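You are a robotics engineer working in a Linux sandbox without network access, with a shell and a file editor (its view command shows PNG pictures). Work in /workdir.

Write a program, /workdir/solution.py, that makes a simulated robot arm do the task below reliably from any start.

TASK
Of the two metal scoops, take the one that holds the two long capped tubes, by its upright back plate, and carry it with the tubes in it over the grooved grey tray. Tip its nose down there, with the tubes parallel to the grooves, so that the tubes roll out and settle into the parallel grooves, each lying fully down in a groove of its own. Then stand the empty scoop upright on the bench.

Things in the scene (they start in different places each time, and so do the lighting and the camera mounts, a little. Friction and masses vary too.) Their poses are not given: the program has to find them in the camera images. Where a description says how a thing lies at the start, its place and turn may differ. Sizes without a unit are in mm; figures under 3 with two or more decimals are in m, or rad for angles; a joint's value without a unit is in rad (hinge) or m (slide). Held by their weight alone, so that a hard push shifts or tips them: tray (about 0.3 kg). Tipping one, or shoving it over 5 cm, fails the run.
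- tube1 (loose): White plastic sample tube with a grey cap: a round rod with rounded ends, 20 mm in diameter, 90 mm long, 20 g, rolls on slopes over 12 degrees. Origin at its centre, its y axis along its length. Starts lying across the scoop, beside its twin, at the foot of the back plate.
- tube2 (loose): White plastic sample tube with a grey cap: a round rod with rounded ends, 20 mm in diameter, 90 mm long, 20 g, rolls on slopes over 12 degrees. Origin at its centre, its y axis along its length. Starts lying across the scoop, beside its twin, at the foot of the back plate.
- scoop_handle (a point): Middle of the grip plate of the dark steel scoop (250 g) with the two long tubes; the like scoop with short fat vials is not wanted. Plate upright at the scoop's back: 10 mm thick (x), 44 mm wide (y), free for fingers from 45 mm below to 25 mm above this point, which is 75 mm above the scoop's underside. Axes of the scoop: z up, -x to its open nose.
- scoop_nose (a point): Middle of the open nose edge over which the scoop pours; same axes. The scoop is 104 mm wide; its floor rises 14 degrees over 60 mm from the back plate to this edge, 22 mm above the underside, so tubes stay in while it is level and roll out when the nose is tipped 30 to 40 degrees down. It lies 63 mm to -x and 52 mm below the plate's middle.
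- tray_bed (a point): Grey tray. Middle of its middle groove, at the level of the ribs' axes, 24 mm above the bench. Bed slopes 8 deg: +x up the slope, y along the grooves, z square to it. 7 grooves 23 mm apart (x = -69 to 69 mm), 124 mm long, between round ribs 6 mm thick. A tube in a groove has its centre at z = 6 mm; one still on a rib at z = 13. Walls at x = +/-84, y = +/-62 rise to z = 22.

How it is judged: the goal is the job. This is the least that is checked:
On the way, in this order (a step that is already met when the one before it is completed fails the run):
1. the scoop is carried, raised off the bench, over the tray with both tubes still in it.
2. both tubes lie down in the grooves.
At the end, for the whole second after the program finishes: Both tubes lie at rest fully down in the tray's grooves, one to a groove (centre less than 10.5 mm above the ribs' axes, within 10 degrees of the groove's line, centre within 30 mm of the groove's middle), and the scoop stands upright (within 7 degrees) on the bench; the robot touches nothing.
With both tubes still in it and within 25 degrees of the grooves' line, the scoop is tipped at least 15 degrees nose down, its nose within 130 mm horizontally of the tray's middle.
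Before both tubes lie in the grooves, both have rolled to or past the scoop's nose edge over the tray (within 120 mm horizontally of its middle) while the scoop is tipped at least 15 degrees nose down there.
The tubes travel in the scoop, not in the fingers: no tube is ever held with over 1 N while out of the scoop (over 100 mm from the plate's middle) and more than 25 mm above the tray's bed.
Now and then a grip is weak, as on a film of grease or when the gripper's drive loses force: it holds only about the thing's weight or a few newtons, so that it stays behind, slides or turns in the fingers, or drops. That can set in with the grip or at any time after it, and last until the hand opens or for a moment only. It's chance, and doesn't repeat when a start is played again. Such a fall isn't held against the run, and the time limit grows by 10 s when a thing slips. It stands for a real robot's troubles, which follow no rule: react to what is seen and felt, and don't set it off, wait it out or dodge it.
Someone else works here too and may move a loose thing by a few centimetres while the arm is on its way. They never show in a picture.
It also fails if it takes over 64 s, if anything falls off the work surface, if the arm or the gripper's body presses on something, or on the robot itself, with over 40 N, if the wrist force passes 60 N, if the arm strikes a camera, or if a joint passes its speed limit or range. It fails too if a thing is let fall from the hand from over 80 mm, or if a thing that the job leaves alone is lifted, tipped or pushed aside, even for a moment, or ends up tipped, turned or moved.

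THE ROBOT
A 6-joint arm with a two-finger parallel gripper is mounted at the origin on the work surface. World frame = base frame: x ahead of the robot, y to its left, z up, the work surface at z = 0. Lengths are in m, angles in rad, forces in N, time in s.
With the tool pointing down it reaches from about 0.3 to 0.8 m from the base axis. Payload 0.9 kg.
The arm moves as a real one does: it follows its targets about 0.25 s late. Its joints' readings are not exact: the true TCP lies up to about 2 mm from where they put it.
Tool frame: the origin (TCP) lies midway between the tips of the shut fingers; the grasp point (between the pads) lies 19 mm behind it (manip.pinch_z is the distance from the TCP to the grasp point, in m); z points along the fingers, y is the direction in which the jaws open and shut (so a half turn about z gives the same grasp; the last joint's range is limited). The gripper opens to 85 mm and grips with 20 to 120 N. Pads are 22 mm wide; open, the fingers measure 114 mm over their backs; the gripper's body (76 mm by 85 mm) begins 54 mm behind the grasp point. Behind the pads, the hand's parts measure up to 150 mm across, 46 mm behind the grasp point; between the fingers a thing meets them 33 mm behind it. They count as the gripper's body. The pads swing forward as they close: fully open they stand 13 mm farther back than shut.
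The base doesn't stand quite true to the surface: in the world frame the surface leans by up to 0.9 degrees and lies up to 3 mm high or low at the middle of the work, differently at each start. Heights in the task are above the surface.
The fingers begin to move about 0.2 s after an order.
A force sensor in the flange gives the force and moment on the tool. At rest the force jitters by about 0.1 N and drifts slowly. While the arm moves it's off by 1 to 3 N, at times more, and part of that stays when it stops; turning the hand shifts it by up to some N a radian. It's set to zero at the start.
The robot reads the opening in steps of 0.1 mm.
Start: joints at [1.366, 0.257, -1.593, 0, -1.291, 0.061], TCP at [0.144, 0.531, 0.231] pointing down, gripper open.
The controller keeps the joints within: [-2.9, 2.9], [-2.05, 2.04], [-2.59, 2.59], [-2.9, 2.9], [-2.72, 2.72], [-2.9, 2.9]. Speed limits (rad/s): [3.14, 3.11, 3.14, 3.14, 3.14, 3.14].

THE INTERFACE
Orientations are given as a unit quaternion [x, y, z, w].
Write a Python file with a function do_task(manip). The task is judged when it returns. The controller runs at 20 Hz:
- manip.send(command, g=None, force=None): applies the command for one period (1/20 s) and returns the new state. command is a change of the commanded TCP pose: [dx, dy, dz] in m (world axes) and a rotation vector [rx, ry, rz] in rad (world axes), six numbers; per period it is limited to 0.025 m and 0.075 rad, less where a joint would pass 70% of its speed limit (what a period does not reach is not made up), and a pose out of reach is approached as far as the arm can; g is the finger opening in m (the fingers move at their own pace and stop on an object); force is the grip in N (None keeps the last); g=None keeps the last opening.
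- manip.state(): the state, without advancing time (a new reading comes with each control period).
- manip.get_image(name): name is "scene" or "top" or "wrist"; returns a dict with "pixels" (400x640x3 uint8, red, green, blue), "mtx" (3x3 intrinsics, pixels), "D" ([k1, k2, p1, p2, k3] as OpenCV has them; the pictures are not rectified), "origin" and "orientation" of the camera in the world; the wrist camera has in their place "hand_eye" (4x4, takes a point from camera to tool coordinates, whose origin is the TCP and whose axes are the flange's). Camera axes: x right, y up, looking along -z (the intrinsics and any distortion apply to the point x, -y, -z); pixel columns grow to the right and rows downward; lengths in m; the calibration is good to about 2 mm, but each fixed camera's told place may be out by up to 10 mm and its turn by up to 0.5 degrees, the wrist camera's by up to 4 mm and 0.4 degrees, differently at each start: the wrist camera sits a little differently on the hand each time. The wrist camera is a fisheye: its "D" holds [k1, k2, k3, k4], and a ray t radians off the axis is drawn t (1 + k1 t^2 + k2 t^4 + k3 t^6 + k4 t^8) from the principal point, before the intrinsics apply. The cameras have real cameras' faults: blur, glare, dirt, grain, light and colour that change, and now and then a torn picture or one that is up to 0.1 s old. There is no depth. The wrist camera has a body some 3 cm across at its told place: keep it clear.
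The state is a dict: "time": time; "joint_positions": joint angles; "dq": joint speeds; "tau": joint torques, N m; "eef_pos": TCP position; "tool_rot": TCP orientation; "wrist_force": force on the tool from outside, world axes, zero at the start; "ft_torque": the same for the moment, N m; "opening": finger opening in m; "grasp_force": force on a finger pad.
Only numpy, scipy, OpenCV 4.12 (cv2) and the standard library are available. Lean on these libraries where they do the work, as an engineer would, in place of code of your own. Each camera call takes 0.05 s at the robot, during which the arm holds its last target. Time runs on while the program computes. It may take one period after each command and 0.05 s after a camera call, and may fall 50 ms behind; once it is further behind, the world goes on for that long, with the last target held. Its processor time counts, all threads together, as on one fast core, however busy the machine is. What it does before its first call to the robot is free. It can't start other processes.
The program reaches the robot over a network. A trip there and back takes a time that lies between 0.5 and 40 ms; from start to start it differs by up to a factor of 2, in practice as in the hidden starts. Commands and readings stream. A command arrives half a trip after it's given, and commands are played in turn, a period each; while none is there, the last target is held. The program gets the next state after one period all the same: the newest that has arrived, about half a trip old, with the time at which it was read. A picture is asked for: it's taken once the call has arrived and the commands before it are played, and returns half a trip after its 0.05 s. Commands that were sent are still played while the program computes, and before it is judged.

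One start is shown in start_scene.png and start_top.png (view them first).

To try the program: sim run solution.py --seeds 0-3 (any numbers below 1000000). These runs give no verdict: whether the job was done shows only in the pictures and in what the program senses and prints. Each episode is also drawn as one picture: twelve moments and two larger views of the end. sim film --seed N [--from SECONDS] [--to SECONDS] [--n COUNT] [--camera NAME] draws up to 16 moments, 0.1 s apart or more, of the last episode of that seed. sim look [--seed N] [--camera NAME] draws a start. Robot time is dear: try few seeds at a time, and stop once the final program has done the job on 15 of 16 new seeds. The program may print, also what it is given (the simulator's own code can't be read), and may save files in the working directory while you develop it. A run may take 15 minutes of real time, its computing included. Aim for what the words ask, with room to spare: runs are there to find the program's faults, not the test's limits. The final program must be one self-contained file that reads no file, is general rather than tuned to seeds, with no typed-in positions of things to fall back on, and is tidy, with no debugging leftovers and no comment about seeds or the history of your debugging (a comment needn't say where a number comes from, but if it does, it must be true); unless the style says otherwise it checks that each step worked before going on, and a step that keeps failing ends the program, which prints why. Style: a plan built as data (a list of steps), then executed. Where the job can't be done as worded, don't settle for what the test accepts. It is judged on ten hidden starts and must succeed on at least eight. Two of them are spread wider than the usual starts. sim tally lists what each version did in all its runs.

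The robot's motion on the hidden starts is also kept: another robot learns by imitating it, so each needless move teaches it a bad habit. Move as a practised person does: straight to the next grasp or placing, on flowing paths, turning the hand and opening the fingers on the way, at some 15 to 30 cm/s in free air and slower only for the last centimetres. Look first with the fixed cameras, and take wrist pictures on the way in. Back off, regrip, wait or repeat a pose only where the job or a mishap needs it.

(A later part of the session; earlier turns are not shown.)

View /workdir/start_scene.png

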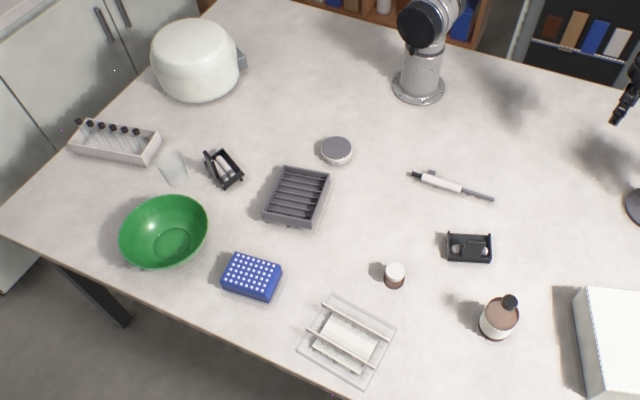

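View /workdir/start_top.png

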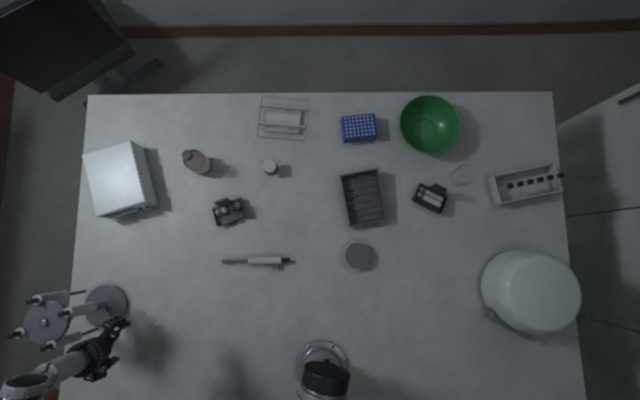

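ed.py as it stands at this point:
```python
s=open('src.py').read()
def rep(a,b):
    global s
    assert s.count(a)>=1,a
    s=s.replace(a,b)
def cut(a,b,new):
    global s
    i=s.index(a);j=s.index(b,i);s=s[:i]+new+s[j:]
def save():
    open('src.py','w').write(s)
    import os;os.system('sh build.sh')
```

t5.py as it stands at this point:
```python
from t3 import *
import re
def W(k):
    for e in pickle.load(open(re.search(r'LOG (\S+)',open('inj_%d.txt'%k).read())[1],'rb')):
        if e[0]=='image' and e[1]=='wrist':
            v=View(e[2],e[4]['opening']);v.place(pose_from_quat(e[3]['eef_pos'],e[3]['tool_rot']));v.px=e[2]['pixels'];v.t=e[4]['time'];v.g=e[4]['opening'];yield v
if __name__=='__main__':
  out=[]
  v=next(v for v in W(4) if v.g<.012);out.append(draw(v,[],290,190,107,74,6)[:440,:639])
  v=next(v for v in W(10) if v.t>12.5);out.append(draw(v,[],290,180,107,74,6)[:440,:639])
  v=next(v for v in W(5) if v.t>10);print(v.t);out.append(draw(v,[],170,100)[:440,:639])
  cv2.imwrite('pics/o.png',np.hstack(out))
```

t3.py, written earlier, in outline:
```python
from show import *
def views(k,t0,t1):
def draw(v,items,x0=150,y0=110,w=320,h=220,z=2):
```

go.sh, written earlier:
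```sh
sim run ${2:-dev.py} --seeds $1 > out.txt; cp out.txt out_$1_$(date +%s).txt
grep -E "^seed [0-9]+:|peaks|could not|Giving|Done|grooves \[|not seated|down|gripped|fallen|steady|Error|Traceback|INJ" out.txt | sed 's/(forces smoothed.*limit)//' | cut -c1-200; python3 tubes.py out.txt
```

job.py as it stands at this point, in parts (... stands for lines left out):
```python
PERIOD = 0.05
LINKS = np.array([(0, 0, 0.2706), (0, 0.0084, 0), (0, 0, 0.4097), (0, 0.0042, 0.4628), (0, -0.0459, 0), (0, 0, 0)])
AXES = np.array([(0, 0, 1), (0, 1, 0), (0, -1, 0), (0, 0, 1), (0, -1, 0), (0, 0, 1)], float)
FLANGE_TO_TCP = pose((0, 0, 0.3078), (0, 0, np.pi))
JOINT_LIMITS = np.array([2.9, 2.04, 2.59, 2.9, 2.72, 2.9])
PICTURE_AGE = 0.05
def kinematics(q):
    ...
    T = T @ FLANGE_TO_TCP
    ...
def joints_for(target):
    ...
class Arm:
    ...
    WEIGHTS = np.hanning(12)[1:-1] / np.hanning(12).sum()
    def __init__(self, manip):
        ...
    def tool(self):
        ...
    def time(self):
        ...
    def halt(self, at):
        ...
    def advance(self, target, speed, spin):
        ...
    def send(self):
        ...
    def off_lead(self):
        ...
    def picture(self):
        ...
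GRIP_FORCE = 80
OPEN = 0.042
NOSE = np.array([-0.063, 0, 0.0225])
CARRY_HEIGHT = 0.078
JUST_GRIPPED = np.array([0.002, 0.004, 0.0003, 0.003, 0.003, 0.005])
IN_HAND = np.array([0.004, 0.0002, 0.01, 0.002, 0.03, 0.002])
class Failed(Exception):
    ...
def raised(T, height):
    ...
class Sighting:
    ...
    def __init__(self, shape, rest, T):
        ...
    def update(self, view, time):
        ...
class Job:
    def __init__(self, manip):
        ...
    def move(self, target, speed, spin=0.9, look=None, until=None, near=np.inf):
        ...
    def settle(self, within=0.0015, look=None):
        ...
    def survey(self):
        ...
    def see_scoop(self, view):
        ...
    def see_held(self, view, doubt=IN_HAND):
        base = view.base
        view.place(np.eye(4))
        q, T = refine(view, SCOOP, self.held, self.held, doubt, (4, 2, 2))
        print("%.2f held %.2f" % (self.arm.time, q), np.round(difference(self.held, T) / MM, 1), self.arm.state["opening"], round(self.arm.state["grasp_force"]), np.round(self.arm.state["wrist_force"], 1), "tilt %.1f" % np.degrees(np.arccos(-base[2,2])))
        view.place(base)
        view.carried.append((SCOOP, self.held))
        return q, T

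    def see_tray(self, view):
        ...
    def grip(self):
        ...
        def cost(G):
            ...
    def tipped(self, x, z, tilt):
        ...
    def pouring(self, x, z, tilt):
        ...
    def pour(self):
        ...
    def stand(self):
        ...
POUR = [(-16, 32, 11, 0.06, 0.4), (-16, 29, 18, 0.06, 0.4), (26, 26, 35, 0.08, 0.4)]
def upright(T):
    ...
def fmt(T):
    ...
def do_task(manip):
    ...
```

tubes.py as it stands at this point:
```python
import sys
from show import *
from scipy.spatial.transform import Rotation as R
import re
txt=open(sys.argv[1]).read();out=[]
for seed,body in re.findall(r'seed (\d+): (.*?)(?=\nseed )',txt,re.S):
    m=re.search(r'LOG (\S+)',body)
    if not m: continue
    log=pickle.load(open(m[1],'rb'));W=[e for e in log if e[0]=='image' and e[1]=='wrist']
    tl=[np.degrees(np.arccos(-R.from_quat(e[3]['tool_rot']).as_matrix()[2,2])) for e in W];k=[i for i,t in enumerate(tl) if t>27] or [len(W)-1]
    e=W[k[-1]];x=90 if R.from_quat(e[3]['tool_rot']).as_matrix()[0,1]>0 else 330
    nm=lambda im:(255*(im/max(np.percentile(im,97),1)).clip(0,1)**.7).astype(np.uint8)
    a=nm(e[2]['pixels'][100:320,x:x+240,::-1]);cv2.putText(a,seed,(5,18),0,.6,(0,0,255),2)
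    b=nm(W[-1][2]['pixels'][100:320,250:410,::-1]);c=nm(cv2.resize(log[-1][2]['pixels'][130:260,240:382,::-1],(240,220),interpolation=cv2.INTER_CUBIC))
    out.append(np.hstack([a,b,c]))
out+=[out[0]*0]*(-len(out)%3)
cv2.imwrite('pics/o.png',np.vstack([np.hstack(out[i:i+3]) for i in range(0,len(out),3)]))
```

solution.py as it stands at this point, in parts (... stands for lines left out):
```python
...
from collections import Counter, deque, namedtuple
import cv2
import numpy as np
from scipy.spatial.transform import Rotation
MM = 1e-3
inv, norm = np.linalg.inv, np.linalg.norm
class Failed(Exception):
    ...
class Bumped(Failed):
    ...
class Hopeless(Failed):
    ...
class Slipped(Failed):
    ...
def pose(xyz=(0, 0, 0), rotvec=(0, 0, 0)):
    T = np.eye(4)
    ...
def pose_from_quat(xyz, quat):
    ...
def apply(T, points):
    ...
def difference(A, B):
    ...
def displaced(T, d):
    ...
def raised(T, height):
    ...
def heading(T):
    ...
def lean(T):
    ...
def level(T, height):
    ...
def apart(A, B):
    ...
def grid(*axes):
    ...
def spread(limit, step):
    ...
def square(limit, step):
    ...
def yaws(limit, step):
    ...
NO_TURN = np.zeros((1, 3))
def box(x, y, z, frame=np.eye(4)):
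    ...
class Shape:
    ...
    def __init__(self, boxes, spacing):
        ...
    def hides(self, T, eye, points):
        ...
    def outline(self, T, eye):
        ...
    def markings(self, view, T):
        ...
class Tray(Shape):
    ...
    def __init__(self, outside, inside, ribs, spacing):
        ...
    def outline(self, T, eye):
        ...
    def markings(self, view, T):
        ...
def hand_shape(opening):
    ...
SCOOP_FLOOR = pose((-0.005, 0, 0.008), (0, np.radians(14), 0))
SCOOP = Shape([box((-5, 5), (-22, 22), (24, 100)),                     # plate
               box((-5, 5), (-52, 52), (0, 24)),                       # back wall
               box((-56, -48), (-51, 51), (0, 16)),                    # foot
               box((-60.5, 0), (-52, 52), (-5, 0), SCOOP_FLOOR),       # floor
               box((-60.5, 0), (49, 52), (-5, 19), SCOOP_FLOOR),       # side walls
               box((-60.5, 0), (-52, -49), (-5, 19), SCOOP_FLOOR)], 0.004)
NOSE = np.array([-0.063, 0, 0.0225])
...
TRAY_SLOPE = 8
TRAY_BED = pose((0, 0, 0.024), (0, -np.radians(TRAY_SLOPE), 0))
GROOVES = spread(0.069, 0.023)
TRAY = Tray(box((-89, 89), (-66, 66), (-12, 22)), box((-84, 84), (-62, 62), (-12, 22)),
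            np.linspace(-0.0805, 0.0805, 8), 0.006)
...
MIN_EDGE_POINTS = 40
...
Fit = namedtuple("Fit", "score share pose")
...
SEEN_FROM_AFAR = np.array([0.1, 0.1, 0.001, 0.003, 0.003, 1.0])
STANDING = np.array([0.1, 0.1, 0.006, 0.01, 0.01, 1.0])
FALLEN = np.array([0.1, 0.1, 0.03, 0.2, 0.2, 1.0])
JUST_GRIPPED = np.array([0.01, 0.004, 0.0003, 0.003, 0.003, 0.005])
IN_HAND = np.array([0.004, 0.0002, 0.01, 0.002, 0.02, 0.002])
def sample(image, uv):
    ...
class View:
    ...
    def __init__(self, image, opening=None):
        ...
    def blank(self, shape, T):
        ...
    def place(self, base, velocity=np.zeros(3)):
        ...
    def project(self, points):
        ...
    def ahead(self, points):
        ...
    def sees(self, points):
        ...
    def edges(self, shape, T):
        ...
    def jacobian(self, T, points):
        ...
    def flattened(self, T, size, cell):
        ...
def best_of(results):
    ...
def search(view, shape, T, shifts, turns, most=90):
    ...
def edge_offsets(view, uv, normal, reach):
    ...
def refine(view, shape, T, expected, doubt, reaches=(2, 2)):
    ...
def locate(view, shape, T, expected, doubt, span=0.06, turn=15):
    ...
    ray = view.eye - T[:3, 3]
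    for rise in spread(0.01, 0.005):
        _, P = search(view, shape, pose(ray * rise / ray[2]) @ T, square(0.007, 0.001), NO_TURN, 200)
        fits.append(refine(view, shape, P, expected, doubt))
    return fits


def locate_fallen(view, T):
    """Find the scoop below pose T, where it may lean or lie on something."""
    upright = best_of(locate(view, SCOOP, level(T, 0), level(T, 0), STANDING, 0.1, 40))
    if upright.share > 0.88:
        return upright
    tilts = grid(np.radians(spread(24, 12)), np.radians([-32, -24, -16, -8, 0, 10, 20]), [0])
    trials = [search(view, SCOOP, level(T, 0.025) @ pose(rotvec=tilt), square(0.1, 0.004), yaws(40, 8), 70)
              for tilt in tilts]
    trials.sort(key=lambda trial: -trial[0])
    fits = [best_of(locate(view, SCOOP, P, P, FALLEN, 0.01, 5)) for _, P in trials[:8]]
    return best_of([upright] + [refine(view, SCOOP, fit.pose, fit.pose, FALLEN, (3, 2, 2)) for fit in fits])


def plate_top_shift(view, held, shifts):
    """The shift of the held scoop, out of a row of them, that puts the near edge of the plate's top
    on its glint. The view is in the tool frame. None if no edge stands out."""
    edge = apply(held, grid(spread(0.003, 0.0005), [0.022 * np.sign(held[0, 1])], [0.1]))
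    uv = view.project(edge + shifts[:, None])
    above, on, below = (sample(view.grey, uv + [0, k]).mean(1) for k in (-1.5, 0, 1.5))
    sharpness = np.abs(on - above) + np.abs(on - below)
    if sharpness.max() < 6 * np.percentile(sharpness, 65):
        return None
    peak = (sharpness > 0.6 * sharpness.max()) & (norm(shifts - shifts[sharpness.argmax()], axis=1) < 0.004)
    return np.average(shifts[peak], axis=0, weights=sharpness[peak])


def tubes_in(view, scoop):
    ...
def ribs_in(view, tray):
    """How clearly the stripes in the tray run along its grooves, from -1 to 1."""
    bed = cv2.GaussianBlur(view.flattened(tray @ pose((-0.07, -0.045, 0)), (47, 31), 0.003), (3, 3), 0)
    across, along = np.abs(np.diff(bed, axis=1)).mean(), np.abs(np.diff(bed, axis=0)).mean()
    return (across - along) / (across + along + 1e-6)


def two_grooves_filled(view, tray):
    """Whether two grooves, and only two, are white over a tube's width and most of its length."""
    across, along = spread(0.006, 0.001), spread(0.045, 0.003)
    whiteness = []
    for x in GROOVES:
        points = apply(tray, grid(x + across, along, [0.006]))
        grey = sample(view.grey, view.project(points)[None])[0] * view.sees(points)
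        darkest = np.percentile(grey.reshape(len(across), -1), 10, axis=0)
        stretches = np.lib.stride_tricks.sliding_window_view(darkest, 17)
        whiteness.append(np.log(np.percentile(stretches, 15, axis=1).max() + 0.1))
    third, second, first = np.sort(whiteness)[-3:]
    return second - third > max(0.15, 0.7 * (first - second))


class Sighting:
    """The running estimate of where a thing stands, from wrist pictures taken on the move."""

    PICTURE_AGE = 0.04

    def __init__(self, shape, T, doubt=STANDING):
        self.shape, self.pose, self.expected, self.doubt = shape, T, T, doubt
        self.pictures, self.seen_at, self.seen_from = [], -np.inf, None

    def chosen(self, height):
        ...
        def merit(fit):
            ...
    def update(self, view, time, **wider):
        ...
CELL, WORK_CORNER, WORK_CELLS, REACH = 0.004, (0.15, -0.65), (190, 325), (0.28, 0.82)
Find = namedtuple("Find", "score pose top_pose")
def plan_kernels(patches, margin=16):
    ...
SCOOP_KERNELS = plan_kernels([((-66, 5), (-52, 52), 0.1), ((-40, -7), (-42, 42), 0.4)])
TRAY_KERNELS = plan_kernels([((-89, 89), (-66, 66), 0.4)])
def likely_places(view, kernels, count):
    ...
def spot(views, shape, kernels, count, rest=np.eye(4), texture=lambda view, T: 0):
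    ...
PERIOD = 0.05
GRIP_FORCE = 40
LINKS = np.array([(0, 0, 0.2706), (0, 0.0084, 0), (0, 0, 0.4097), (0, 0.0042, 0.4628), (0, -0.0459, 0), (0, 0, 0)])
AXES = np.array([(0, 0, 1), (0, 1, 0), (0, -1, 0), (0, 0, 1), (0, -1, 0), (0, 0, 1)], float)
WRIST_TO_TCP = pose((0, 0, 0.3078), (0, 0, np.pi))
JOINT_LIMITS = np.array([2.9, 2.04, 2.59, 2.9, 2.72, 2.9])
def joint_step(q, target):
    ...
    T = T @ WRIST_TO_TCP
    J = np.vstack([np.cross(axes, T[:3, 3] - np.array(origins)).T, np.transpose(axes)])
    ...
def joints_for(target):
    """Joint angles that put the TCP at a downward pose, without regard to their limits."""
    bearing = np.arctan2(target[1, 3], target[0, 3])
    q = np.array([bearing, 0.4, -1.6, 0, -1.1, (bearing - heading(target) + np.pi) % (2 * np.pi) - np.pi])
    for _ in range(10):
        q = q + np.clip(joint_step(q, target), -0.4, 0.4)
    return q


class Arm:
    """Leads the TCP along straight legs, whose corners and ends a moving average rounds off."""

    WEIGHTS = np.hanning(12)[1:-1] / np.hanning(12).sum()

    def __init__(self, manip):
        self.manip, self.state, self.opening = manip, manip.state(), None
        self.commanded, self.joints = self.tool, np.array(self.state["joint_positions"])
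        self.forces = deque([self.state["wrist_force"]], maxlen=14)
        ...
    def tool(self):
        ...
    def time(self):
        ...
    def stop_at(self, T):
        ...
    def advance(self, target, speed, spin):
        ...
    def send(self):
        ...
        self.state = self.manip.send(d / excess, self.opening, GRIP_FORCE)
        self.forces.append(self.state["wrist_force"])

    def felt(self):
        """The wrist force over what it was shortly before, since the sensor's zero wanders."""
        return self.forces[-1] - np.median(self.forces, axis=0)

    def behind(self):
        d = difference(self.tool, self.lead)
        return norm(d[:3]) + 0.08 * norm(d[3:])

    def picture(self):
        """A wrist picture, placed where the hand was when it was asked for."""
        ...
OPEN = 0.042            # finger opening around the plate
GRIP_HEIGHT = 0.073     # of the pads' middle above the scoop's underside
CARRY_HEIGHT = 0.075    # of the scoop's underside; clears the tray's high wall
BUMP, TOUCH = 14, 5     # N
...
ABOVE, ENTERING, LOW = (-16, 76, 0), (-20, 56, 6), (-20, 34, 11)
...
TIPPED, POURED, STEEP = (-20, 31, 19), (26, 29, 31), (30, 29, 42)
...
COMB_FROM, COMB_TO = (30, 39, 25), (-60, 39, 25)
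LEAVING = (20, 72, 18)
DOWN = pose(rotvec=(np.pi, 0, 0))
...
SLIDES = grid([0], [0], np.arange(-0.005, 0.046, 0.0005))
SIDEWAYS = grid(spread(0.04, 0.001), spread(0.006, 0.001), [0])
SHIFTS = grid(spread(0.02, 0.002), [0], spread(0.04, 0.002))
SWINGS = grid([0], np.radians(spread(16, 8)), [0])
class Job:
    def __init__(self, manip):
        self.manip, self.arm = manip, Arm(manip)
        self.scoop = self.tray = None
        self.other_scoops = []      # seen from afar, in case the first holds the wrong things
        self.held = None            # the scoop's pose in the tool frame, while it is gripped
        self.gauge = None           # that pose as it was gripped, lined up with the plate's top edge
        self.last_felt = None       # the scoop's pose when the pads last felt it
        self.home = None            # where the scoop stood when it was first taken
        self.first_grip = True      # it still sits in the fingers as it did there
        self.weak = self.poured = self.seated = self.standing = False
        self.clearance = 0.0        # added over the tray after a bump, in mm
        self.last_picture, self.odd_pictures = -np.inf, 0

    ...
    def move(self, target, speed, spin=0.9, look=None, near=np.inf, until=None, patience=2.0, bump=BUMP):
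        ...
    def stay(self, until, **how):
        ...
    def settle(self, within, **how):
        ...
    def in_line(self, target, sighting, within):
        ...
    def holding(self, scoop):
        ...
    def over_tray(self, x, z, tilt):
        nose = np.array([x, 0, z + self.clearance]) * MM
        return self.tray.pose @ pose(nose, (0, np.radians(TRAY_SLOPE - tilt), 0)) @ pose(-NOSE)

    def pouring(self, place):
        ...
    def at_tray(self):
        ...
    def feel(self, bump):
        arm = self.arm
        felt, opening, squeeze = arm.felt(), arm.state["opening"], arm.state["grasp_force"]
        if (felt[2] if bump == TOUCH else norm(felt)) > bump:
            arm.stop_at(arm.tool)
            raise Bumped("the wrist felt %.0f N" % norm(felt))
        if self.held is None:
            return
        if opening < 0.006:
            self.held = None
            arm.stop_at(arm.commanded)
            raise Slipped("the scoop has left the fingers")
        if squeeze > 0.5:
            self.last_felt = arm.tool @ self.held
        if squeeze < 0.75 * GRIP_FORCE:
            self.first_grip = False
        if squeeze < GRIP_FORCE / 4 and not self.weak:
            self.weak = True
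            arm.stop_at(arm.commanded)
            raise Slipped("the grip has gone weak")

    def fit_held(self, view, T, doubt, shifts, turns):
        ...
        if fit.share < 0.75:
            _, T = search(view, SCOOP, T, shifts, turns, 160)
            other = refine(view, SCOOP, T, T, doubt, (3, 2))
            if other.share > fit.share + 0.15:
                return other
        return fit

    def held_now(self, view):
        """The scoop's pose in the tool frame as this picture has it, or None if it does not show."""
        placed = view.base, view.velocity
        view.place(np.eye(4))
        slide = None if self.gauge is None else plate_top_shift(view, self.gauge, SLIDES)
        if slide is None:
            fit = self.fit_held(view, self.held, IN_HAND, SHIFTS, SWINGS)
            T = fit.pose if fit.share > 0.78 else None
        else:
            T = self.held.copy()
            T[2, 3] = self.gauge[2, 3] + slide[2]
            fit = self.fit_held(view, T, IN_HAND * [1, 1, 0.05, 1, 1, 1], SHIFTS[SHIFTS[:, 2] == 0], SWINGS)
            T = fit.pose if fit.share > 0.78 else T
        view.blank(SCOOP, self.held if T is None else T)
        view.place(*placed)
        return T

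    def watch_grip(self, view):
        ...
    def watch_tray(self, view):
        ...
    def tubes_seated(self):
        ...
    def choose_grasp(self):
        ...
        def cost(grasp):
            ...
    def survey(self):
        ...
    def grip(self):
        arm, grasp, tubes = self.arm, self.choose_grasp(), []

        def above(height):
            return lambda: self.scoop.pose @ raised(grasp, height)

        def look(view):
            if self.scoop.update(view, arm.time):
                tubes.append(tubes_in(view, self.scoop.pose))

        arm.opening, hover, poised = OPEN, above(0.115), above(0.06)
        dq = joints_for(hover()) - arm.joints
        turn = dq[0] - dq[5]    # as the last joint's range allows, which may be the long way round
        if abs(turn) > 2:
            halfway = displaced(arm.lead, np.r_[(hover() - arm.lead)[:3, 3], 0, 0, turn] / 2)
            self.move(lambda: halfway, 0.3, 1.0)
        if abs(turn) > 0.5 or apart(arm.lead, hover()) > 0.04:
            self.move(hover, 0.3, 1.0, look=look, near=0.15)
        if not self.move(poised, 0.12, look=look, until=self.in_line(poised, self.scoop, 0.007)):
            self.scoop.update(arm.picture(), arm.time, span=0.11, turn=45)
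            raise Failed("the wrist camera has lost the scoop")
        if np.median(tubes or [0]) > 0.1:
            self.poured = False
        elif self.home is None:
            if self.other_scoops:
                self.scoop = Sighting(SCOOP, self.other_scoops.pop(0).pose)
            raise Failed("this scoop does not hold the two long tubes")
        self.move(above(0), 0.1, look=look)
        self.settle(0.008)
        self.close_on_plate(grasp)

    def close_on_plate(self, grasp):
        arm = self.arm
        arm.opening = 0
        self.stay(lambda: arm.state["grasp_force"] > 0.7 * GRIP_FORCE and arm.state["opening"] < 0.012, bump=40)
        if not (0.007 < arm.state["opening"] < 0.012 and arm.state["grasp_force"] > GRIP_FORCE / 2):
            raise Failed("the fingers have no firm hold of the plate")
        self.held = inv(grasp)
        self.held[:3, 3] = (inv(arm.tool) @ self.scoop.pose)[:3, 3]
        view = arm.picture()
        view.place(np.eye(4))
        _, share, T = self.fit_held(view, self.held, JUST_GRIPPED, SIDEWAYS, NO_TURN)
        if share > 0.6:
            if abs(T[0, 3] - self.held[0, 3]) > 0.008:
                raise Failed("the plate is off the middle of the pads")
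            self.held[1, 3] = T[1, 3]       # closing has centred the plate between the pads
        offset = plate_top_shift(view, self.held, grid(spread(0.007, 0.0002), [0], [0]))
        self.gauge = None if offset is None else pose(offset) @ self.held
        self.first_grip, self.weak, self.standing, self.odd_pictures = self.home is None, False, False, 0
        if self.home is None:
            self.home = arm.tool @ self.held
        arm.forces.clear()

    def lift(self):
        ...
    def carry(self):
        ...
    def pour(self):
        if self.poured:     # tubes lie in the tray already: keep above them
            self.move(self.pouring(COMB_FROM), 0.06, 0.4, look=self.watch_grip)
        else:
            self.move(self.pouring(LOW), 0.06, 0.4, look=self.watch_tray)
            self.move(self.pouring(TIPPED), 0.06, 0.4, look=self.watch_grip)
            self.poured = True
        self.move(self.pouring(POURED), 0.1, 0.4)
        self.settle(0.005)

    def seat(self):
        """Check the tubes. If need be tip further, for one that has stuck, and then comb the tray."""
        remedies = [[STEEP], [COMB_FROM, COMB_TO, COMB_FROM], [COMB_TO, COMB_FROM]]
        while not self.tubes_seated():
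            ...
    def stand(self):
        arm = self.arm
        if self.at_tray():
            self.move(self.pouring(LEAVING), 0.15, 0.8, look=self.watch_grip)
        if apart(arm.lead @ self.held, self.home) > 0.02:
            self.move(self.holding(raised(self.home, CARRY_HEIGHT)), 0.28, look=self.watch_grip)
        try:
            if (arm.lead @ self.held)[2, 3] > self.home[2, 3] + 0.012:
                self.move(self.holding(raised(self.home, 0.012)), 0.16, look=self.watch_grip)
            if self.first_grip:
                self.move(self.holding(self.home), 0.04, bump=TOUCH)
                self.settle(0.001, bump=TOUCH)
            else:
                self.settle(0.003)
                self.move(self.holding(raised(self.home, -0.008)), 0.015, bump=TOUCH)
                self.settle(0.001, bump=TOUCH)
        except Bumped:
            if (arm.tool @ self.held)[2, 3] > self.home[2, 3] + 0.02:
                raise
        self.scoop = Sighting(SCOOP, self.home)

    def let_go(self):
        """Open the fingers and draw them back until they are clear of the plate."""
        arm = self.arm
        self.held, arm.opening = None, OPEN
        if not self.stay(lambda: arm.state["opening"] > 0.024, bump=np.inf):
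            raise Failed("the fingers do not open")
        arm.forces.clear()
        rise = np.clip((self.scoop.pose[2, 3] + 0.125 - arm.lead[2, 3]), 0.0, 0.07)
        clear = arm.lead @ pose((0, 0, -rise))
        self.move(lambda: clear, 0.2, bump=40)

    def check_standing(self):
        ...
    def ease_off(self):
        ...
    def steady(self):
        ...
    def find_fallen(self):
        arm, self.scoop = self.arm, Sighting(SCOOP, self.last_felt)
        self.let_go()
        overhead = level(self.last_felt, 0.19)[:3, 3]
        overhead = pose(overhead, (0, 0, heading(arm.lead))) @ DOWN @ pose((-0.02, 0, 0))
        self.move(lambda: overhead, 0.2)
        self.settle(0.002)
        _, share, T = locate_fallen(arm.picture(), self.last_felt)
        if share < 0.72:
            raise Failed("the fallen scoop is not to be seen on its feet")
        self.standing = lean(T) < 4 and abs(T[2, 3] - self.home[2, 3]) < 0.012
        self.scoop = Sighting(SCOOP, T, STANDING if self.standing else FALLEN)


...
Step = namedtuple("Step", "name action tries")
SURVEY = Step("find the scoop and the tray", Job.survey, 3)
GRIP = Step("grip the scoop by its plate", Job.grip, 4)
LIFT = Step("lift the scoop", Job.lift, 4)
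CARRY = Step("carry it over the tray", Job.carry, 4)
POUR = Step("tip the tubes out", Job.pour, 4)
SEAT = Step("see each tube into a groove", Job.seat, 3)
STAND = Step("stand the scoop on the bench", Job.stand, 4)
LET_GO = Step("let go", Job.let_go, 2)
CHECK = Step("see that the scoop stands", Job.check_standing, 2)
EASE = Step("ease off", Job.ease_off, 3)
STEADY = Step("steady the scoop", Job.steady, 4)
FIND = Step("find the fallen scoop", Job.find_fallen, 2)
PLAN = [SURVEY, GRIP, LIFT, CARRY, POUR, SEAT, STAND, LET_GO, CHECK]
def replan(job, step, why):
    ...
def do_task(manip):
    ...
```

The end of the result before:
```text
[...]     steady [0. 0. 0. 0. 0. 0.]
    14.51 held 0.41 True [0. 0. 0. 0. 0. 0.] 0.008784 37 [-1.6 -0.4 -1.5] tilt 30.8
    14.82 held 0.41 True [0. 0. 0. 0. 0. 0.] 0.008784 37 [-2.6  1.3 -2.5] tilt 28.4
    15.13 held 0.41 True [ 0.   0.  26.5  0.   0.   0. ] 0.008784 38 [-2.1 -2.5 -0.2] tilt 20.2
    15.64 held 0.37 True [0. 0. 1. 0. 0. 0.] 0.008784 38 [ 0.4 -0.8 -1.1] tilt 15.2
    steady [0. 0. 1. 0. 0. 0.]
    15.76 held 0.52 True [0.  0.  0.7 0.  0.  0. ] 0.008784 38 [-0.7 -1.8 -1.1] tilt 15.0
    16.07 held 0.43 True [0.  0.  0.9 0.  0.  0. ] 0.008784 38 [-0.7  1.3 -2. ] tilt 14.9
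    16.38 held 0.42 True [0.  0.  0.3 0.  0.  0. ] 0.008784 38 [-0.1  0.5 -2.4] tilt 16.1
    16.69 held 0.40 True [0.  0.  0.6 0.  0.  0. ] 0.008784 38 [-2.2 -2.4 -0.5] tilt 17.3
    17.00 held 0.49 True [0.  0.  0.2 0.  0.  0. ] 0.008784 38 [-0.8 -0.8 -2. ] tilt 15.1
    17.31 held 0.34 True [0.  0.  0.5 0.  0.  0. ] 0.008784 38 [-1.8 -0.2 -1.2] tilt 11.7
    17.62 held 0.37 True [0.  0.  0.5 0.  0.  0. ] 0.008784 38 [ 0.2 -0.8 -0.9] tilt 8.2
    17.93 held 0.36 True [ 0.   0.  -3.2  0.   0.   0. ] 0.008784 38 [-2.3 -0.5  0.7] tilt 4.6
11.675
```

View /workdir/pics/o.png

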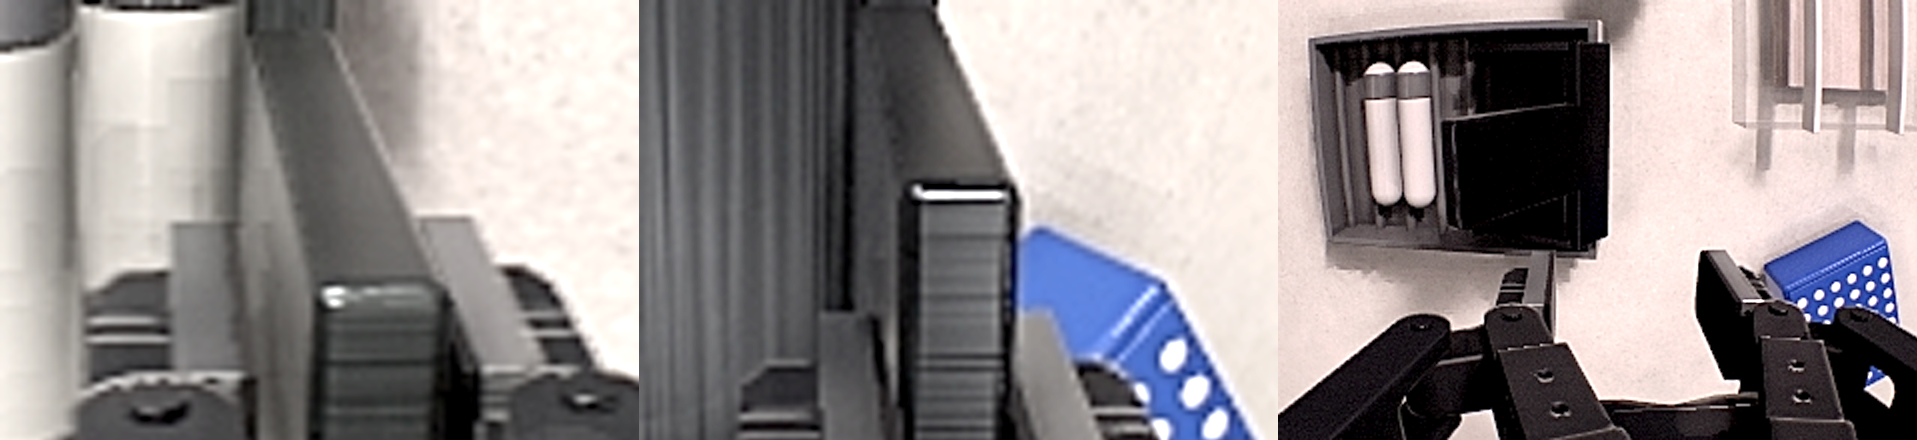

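```bash
cd /workdir; python3 - <<'E'
from ed import *
cut("def locate_fallen(","def plate_top_shift",'''def locate_fallen(view, T, span, floor):
    """Find the scoop within span of below pose T: upright on the bench, or leaning on a floor this high."""
    upright = best_of(locate(view, SCOOP, level(T, 0), level(T, 0), STANDING, span, 40))
    if upright.share > 0.88:
        return upright
    trials = []
    for roll, pitch in np.radians(grid(spread(20, 10), np.arange(-35, 15, 7))):
        height = floor + 0.052 * abs(np.sin(roll)) + 0.056 * max(-np.sin(pitch), 0)
        leaning = level(T, height) @ pose(rotvec=(roll, pitch, 0))
        trials.append(search(view, SCOOP, leaning, square(span, 0.003), yaws(24, 8)))
    trials.sort(key=lambda trial: -trial[0])
    fits = [best_of(locate(view, SCOOP, P, P, FALLEN, 0.01, 5)) for _, P in trials[:8]]
    return best_of([upright] + [refine(view, SCOOP, fit.pose, fit.pose, FALLEN, (3, 2, 2)) for fit in fits])


''')
cut("    def held_now(","        print(\"%.2f held",'''    def set_gauge(self, view):
        offset = plate_top_shift(view, self.held, grid(spread(0.007, 0.0002), [0], [0]))
        self.gauge = None if offset is None else pose(offset) @ self.held

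    def held_now(self, view):
        """The scoop's pose in the tool frame as this picture has it, or None if it does not show."""
        placed, sure = (view.base, view.velocity), 0.87 if self.at_tray() else 0.78
        view.place(np.eye(4))
        slide = None
        if self.gauge is not None:
            slid = self.held[2, 3] - self.gauge[2, 3]
            slide = plate_top_shift(view, self.gauge, SLIDES[SLIDES[:, 2] > slid - 0.02])
        if slide is None:
            fit = self.fit_held(view, self.held, IN_HAND, SHIFTS, SWINGS)
            T = fit.pose if fit.share > sure else None
            if self.gauge is None and T is not None and norm(difference(self.held, T)[:3]) < 0.004:
                self.set_gauge(view)
        else:
            T = self.held.copy()
            T[2, 3] = self.gauge[2, 3] + slide[2]
            fit = self.fit_held(view, T, IN_HAND * [1, 1, 0.05, 1, 1, 1], SHIFTS[SHIFTS[:, 2] == 0], SWINGS)
            T = fit.pose if fit.share > sure else T
''')
cut("        offset = plate_top_shift(view, self.held, grid(spread(0.007, 0.0002), [0], [0]))\n        self.gauge = None if offset is None else pose(offset) @ self.held\n        print(\"gripped gauge","        self.first_grip, self.weak, self.standing","        self.set_gauge(view)\n")
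rep("self.last_felt = arm.tool @ self.held","self.last_felt, self.last_speed = arm.tool @ self.held, arm.speed()")
rep("self.last_felt = None       # the scoop's pose when the pads last felt it","self.last_felt = None       # the scoop's pose when the pads last felt it,\n        self.last_speed = 0.0       # and its speed then")
rep('''    def behind(self):''','''    def speed(self):
        return norm((self.commanded - self.tool)[:3, 3]) / self.LAG

    def behind(self):''')
rep("    WEIGHTS = np.hanning","    LAG = 0.25\n    WEIGHTS = np.hanning")
rep("        _, share, T = locate_fallen(arm.picture(), self.last_felt)","        floor = 0.026 if apart(self.last_felt, self.tray.pose) < 0.11 else 0\n        _, share, T = locate_fallen(arm.picture(), self.last_felt, 0.036 + 0.3 * self.last_speed, floor)")
rep("        self.move(above(0), 0.1, look=look)","        self.move(above(0), 0.04 if self.scoop.doubt is FALLEN else 0.1, look=look)")
rep("        if not self.move(poised, 0.12, look=look","        if not self.move(poised, 0.06 if self.scoop.doubt is FALLEN else 0.12, look=look")
rep("np.clip((self.scoop.pose[2, 3] + 0.125 - arm.lead[2, 3]), 0.0, 0.07)","np.clip(self.scoop.pose[2, 3] + 0.125 - arm.lead[2, 3], 0.02, 0.07)")
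rep("raised(self.home, -0.008)","raised(self.home, -0.014)")
rep("        overhead = level(self.last_felt, 0.19)[:3, 3]\n        overhead = pose(overhead, (0, 0, heading(arm.lead))) @ DOWN @ pose((-0.02, 0, 0))","        overhead = pose((*self.last_felt[:2, 3], 0.2), (0, 0, heading(arm.lead))) @ DOWN @ pose((-0.02, 0, 0))")
save()
E
cat > t10.py <<'E'
from t5 import *
import time
v=next(v for v in W(5) if v.t>10);t=time.time();f=locate_fallen(v,P(672.9,61.1,67.4,0,-30.6,-7.6),.05,.026);print(f[:2],fmt(f.pose),time.time()-t)
cv2.imwrite('pics/o2.png',draw(v,[(SCOOP,f.pose)],170,90,320,170,4))
E
python3 t10.py
sed 's/            self.move(self.pouring(LOW), 0.06/            self.tray.pose = self.tray.pose @ pose((0,0,0),(0,0,0))\n&/' dev.py > /dev/null
python3 - <<'E'
s=open('dev.py').read()
s=s.replace("        return self.tray.pose @ pose(nose, (0,","        if SKEW[0] and tilt > 10: return self.tray.pose @ pose(nose + [0, 0, .028], (0, 0, np.radians(32))) @ pose(rotvec=(0, np.radians(TRAY_SLOPE - tilt), 0)) @ pose(-NOSE)\n        return self.tray.pose @ pose(nose, (0,")
s=s.replace("        self.settle(0.005)\n","        self.settle(0.005)\n        SKEW[0] = False\n        self.move(self.pouring((30, 57, 31)), 0.1, 0.6)\n        self.move(self.pouring(COMB_FROM), 0.1, 0.6)\n        self.settle(0.002)\n").replace("MM = 1e-3\n","MM = 1e-3\nSKEW = [True]\n")
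open('dev_skew.py','w').write(s)
E
sh go.sh 16-18 dev_skew.py
```

View /workdir/pics/o2.png

View /workdir/pics/o.png

```text
(np.float64(0.8107905059262183), np.float64(0.8857759758573265)) (673.1 70.6 79.7 | 4.2 -32.7 -9.3) 1.1198148727416992
seed 16: ran (19.57 s, 1.29 s of it while the program computed)
  peaks : {'wrist_N': 6.94, 'joint_speed': 0.47}; upsets: ['tray was moved 20 mm at 2.9 s']
    gripped 0.89 [-0.2  1.1 -0.1 -0.1 -0.2  0. ] [-0.5 -0.1  1.1  0.   0.   0. ]
    grooves [-1.06 -0.6  -0.65 -0.93 -1.06 -2.3  -2.3 ]
    down [ 0.2  0.2  0.8 -0.9 -0.9  0. ] [-3.7  5.3 -2.1]
    Done: the tubes lie in the grooves and the scoop stands on the bench.
seed 17: ran (19.8 s, 1.4 s of it while the program computed)
  peaks : {'wrist_N': 4.05, 'joint_speed': 0.39}
    gripped 0.84 [-0.5  0.3  0.   0.1 -0.4 -0.2] [0.1 0.3 1.6 0.  0.  0. ]
    grooves [-0.33 -0.2  -1.72 -1.59 -2.3  -2.3  -2.3 ]
    down [ 0.2  0.3  0.8 -0.9 -0.6  0. ] [ 2.3 -3.7 -1.7]
    Done: the tubes lie in the grooves and the scoop stands on the bench.
seed 18: ran (21.47 s, 1.04 s of it while the program computed)
  peaks : {'wrist_N': 4.11, 'joint_speed': 0.52}
    gripped 0.82 [ 0.2 -0.2 -0.1  1.3 -0.4  1.8] [-0.4 -0.4  1.1  0.   0.   0. ]
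    grooves [-0.85 -0.65 -0.75 -0.68 -1.13 -2.3  -2.3 ]
    grooves [-0.8  -0.75 -0.91 -0.99 -1.17 -2.3  -2.3 ]
    grooves [-0.85 -0.69 -0.77 -0.66 -1.16 -2.3  -2.3 ]
    grooves [-0.8  -0.77 -0.91 -1.   -1.14 -2.3  -2.3 ]
    not seated [(30, 29, 42)]
    grooves [-0.77 -0.67 -0.77 -0.91 -1.28 -2.3  -2.3 ]
    grooves [-0.99 -1.1  -1.23 -1.35 -1.3  -2.3  -2.3 ]
    grooves [-0.73 -0.63 -0.77 -0.98 -1.28 -2.3  -2.3 ]
    grooves [-1.08 -1.04 -1.24 -1.3  -1.3  -2.3  -2.3 ]
    down [0.1 0.4 0.8 1.2 0.1 0. ] [-0.4 -2.1 -2. ]
    Done: the tubes lie in the grooves and the scoop stands on the bench.
```

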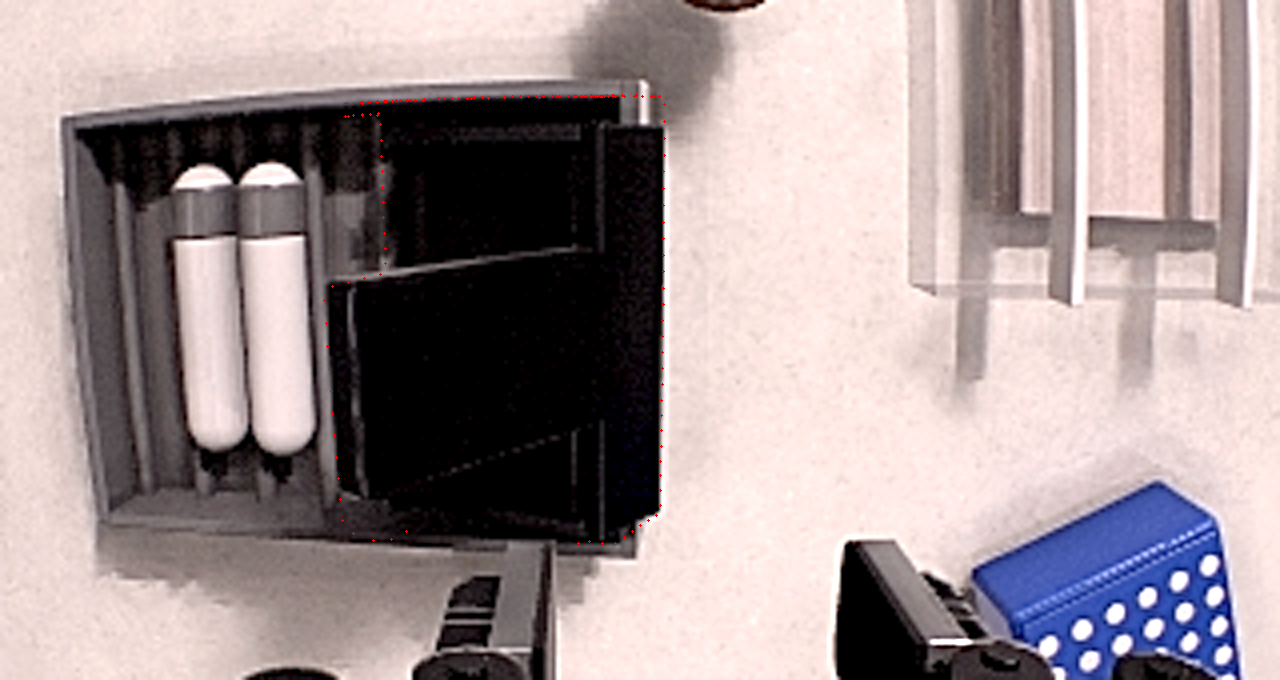

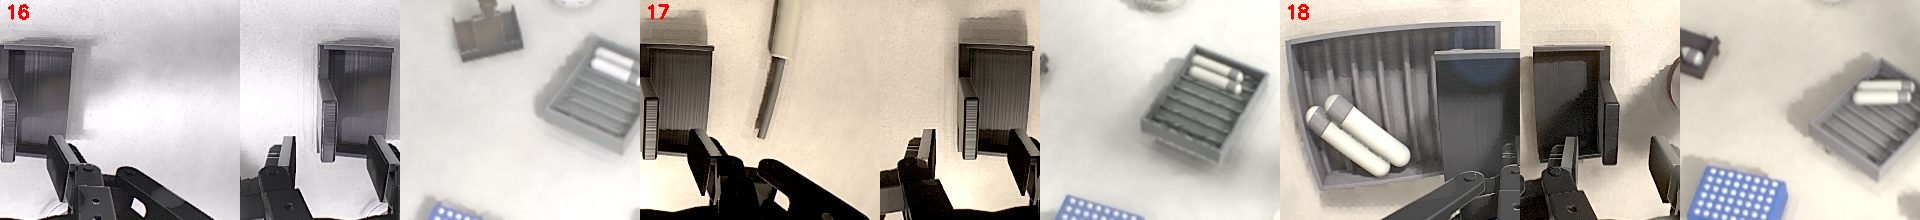

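```bash
cd /workdir; python3 - <<'E'
from ed import *
cut("def two_grooves_filled(","class Sighting:",'''def two_grooves_filled(view, tray):
    """Whether two grooves are white over a tube's width and most of its length, and nothing else is."""
    x, y = spread(0.082, 0.001), spread(0.054, 0.003)
    points = apply(tray, grid(x, y, [0.006]))
    grey = (sample(view.grey, view.project(points)[None])[0] * view.sees(points)).reshape(len(x), len(y))
    grey = np.log(grey + 0.1)
    whiteness = []
    for middle in GROOVES:
        darkest = np.percentile(grey[np.abs(x - middle) < 0.0065], 10, axis=0)
        whiteness.append(np.percentile(np.lib.stride_tricks.sliding_window_view(darkest, 17), 15, axis=1).max())
    order = np.argsort(whiteness)
    third, second, first = np.take(whiteness, order[-3:])
    elsewhere = np.abs(x[:, None] - GROOVES[order[-2:]]).min(1) > 0.012
    stray = cv2.erode(grey, np.ones((9, 5), np.uint8))[elsewhere].max()
    print("grooves", np.round(whiteness, 2), "stray %.2f margin %.2f" % (first - stray, second - third))  # DBG
    return second - third > max(0.15, 0.7 * (first - second)) and stray < first - 0.08


''')
save()
E
cat > t11.py <<'E'
from t3 import *
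import re,io,contextlib
out=[]
for tf in [sorted(glob.glob('out_7-15*'))[0],sorted(glob.glob('out_16-18*'))[0]]:
  for seed,body in re.findall(r'seed (\d+): (.*?)(?=\nseed )',open(tf).read(),re.S):
    log=pickle.load(open(re.search(r'LOG (\S+)',body)[1],'rb'));lines=body.split('\n')
    tr=[re.findall(r'-?[\d.]+',l) for i,l in enumerate(lines) if '->' in l and ' tray ' in lines[i-1]][-1];Tr=P(*map(float,tr))
    ts=[float(lines[i-1].split()[0]) for i,l in enumerate(lines) if 'grooves [' in l and ' held ' in lines[i-1]];H=None
    for e in log:
        if e[0]=='image' and e[1]=='wrist' and any(abs(e[4]['time']-t)<.02 for t in ts):
            v=View(e[2],e[4]['opening']);v.place(pose_from_quat(e[3]['eef_pos'],e[3]['tool_rot']));v.px=e[2]['pixels']
            side=np.sign(v.base[1,0]);v.blank(SCOOP,v.base@inv(pose((0,0,.0543),(0,0,side*np.pi/2))@DOWN))
            _,T=search(v,TRAY,Tr,square(.012,.001),NO_TURN,200);print(seed,np.round((T-Tr)[:2,3]*1e3));print('   ',two_grooves_filled(v,T),two_grooves_filled(v,Tr))
            if int(seed)>11: im=draw(v,[(TRAY,T)],80 if side>0 else 320,100,240,220,2);cv2.putText(im,seed,(5,25),0,1,(0,0,255),2);out.append(im)
out+=[out[0]*0]*(-len(out)%4)
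cv2.imwrite('pics/o.png',np.vstack([np.hstack(out[i:i+4]) for i in range(0,len(out),4)]))
E
python3 t11.py
```

View /workdir/pics/o.png

```text
7 [-1.  0.]
grooves [-1.14 -0.02 -0.7   0.06 -2.3  -2.3  -2.3 ] stray 0.61 margin 0.68
grooves [-1.02 -0.09 -0.6  -0.03 -2.3  -2.3  -2.3 ] stray 0.53 margin 0.51
    True True
8 [-1. -1.]
grooves [-0.66  0.01  0.06 -0.56 -2.3  -2.3  -2.3 ] stray 0.50 margin 0.56
grooves [-0.63 -0.05  0.06 -0.57 -2.3  -2.3  -2.3 ] stray 0.49 margin 0.53
    True True
9 [4. 1.]
grooves [-0.89 -0.62 -0.33 -0.99 -2.3  -2.3  -2.3 ] stray 0.18 margin 0.27
grooves [-0.8   0.08  0.07 -0.96 -2.3  -2.3  -2.3 ] stray 0.69 margin 0.88
    True True
10 [0. 0.]
grooves [-1.17 -0.07  0.04 -0.63 -2.3  -2.3  -2.3 ] stray 0.57 margin 0.56
grooves [-1.17 -0.07  0.04 -0.63 -2.3  -2.3  -2.3 ] stray 0.57 margin 0.56
    True True
11 [1. 0.]
grooves [-0.89  0.04 -0.72  0.04 -2.3  -2.3  -2.3 ] stray 0.67 margin 0.76
grooves [-0.94  0.06 -0.75  0.04 -2.3  -2.3  -2.3 ] stray 0.70 margin 0.79
    True True
12 [ 3. -1.]
grooves [-0.59 -1.57 -1.71 -1.2  -2.3  -2.3  -2.3 ] stray -0.89 margin 0.37
grooves [-1.16 -1.58 -1.7  -0.71 -2.3  -2.3  -2.3 ] stray -1.04 margin 0.42
    False False
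13 [-2.  0.]
grooves [-0.69 -0.66 -0.5  -1.08 -2.3  -2.3  -2.3 ] stray -0.61 margin 0.03
grooves [-0.66 -0.79 -0.33 -1.28 -2.3  -2.3  -2.3 ] stray 0.11 margin 0.13
    False False
13 [-2.  0.]
grooves [-0.68 -0.66  0.08  0.03 -2.3  -2.3  -2.3 ] stray 0.63 margin 0.69
grooves [-0.66 -0.72  0.05  0.11 -2.3  -2.3  -2.3 ] stray 0.65 margin 0.71
    True True
14 [4. 0.]
grooves [-1.43 -1.44 -0.55 -0.89 -2.3  -2.3  -2.3 ] stray 0.28 margin 0.54
grooves [-0.97 -1.33 -0.04 -0.08 -2.3  -2.3  -2.3 ] stray 0.78 margin 0.90
    True True
15 [-1.  1.]
grooves [-0.89 -0.93 -0.03 -0.08 -2.3  -2.3  -2.3 ] stray 0.75 margin 0.81
grooves [-0.87 -1.13 -0.02 -0.03 -2.3  -2.3  -2.3 ] stray 0.75 margin 0.84
    True True
16 [-8.  3.]
grooves [-1.07 -0.61 -0.62 -0.93 -1.05 -2.3  -2.3 ] stray -0.86 margin 0.31
grooves [ 0.12  0.24 -0.6  -0.91 -2.3  -2.3  -2.3 ] stray 0.71 margin 0.72
    False True
17 [-2. -1.]
grooves [-0.38 -0.24 -1.68 -1.44 -2.3  -2.3  -2.3 ] stray 0.17 margin 1.06
grooves [-0.71 -0.47 -0.73 -0.64 -2.3  -2.3  -2.3 ] stray -0.58 margin 0.07
    True False
18 [-2.  1.]
grooves [-0.85 -0.65 -0.76 -0.68 -1.13 -2.3  -2.3 ] stray -0.88 margin 0.08
grooves [-0.8  -0.75 -0.92 -1.01 -1.17 -2.3  -2.3 ] stray -0.97 margin 0.12
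    False False
18 [-2.  1.]
grooves [-0.85 -0.69 -0.77 -0.66 -1.16 -2.3  -2.3 ] stray -0.88 margin 0.08
grooves [-0.81 -0.77 -0.92 -1.01 -1.14 -2.3  -2.3 ] stray -0.98 margin 0.11
    False False
18 [-5.  2.]
grooves [-0.77 -0.67 -0.77 -0.92 -1.29 -2.3  -2.3 ] stray -0.70 margin 0.00
grooves [-1.   -1.11 -1.24 -1.36 -1.3  -2.3  -2.3 ] stray -0.60 margin 0.12
    False False
18 [-5.  2.]
grooves [-0.73 -0.63 -0.77 -1.   -1.28 -2.3  -2.3 ] stray -0.81 margin 0.04
grooves [-1.09 -1.04 -1.25 -1.3  -1.3  -2.3  -2.3 ] stray -0.63 margin 0.16
    False False
```

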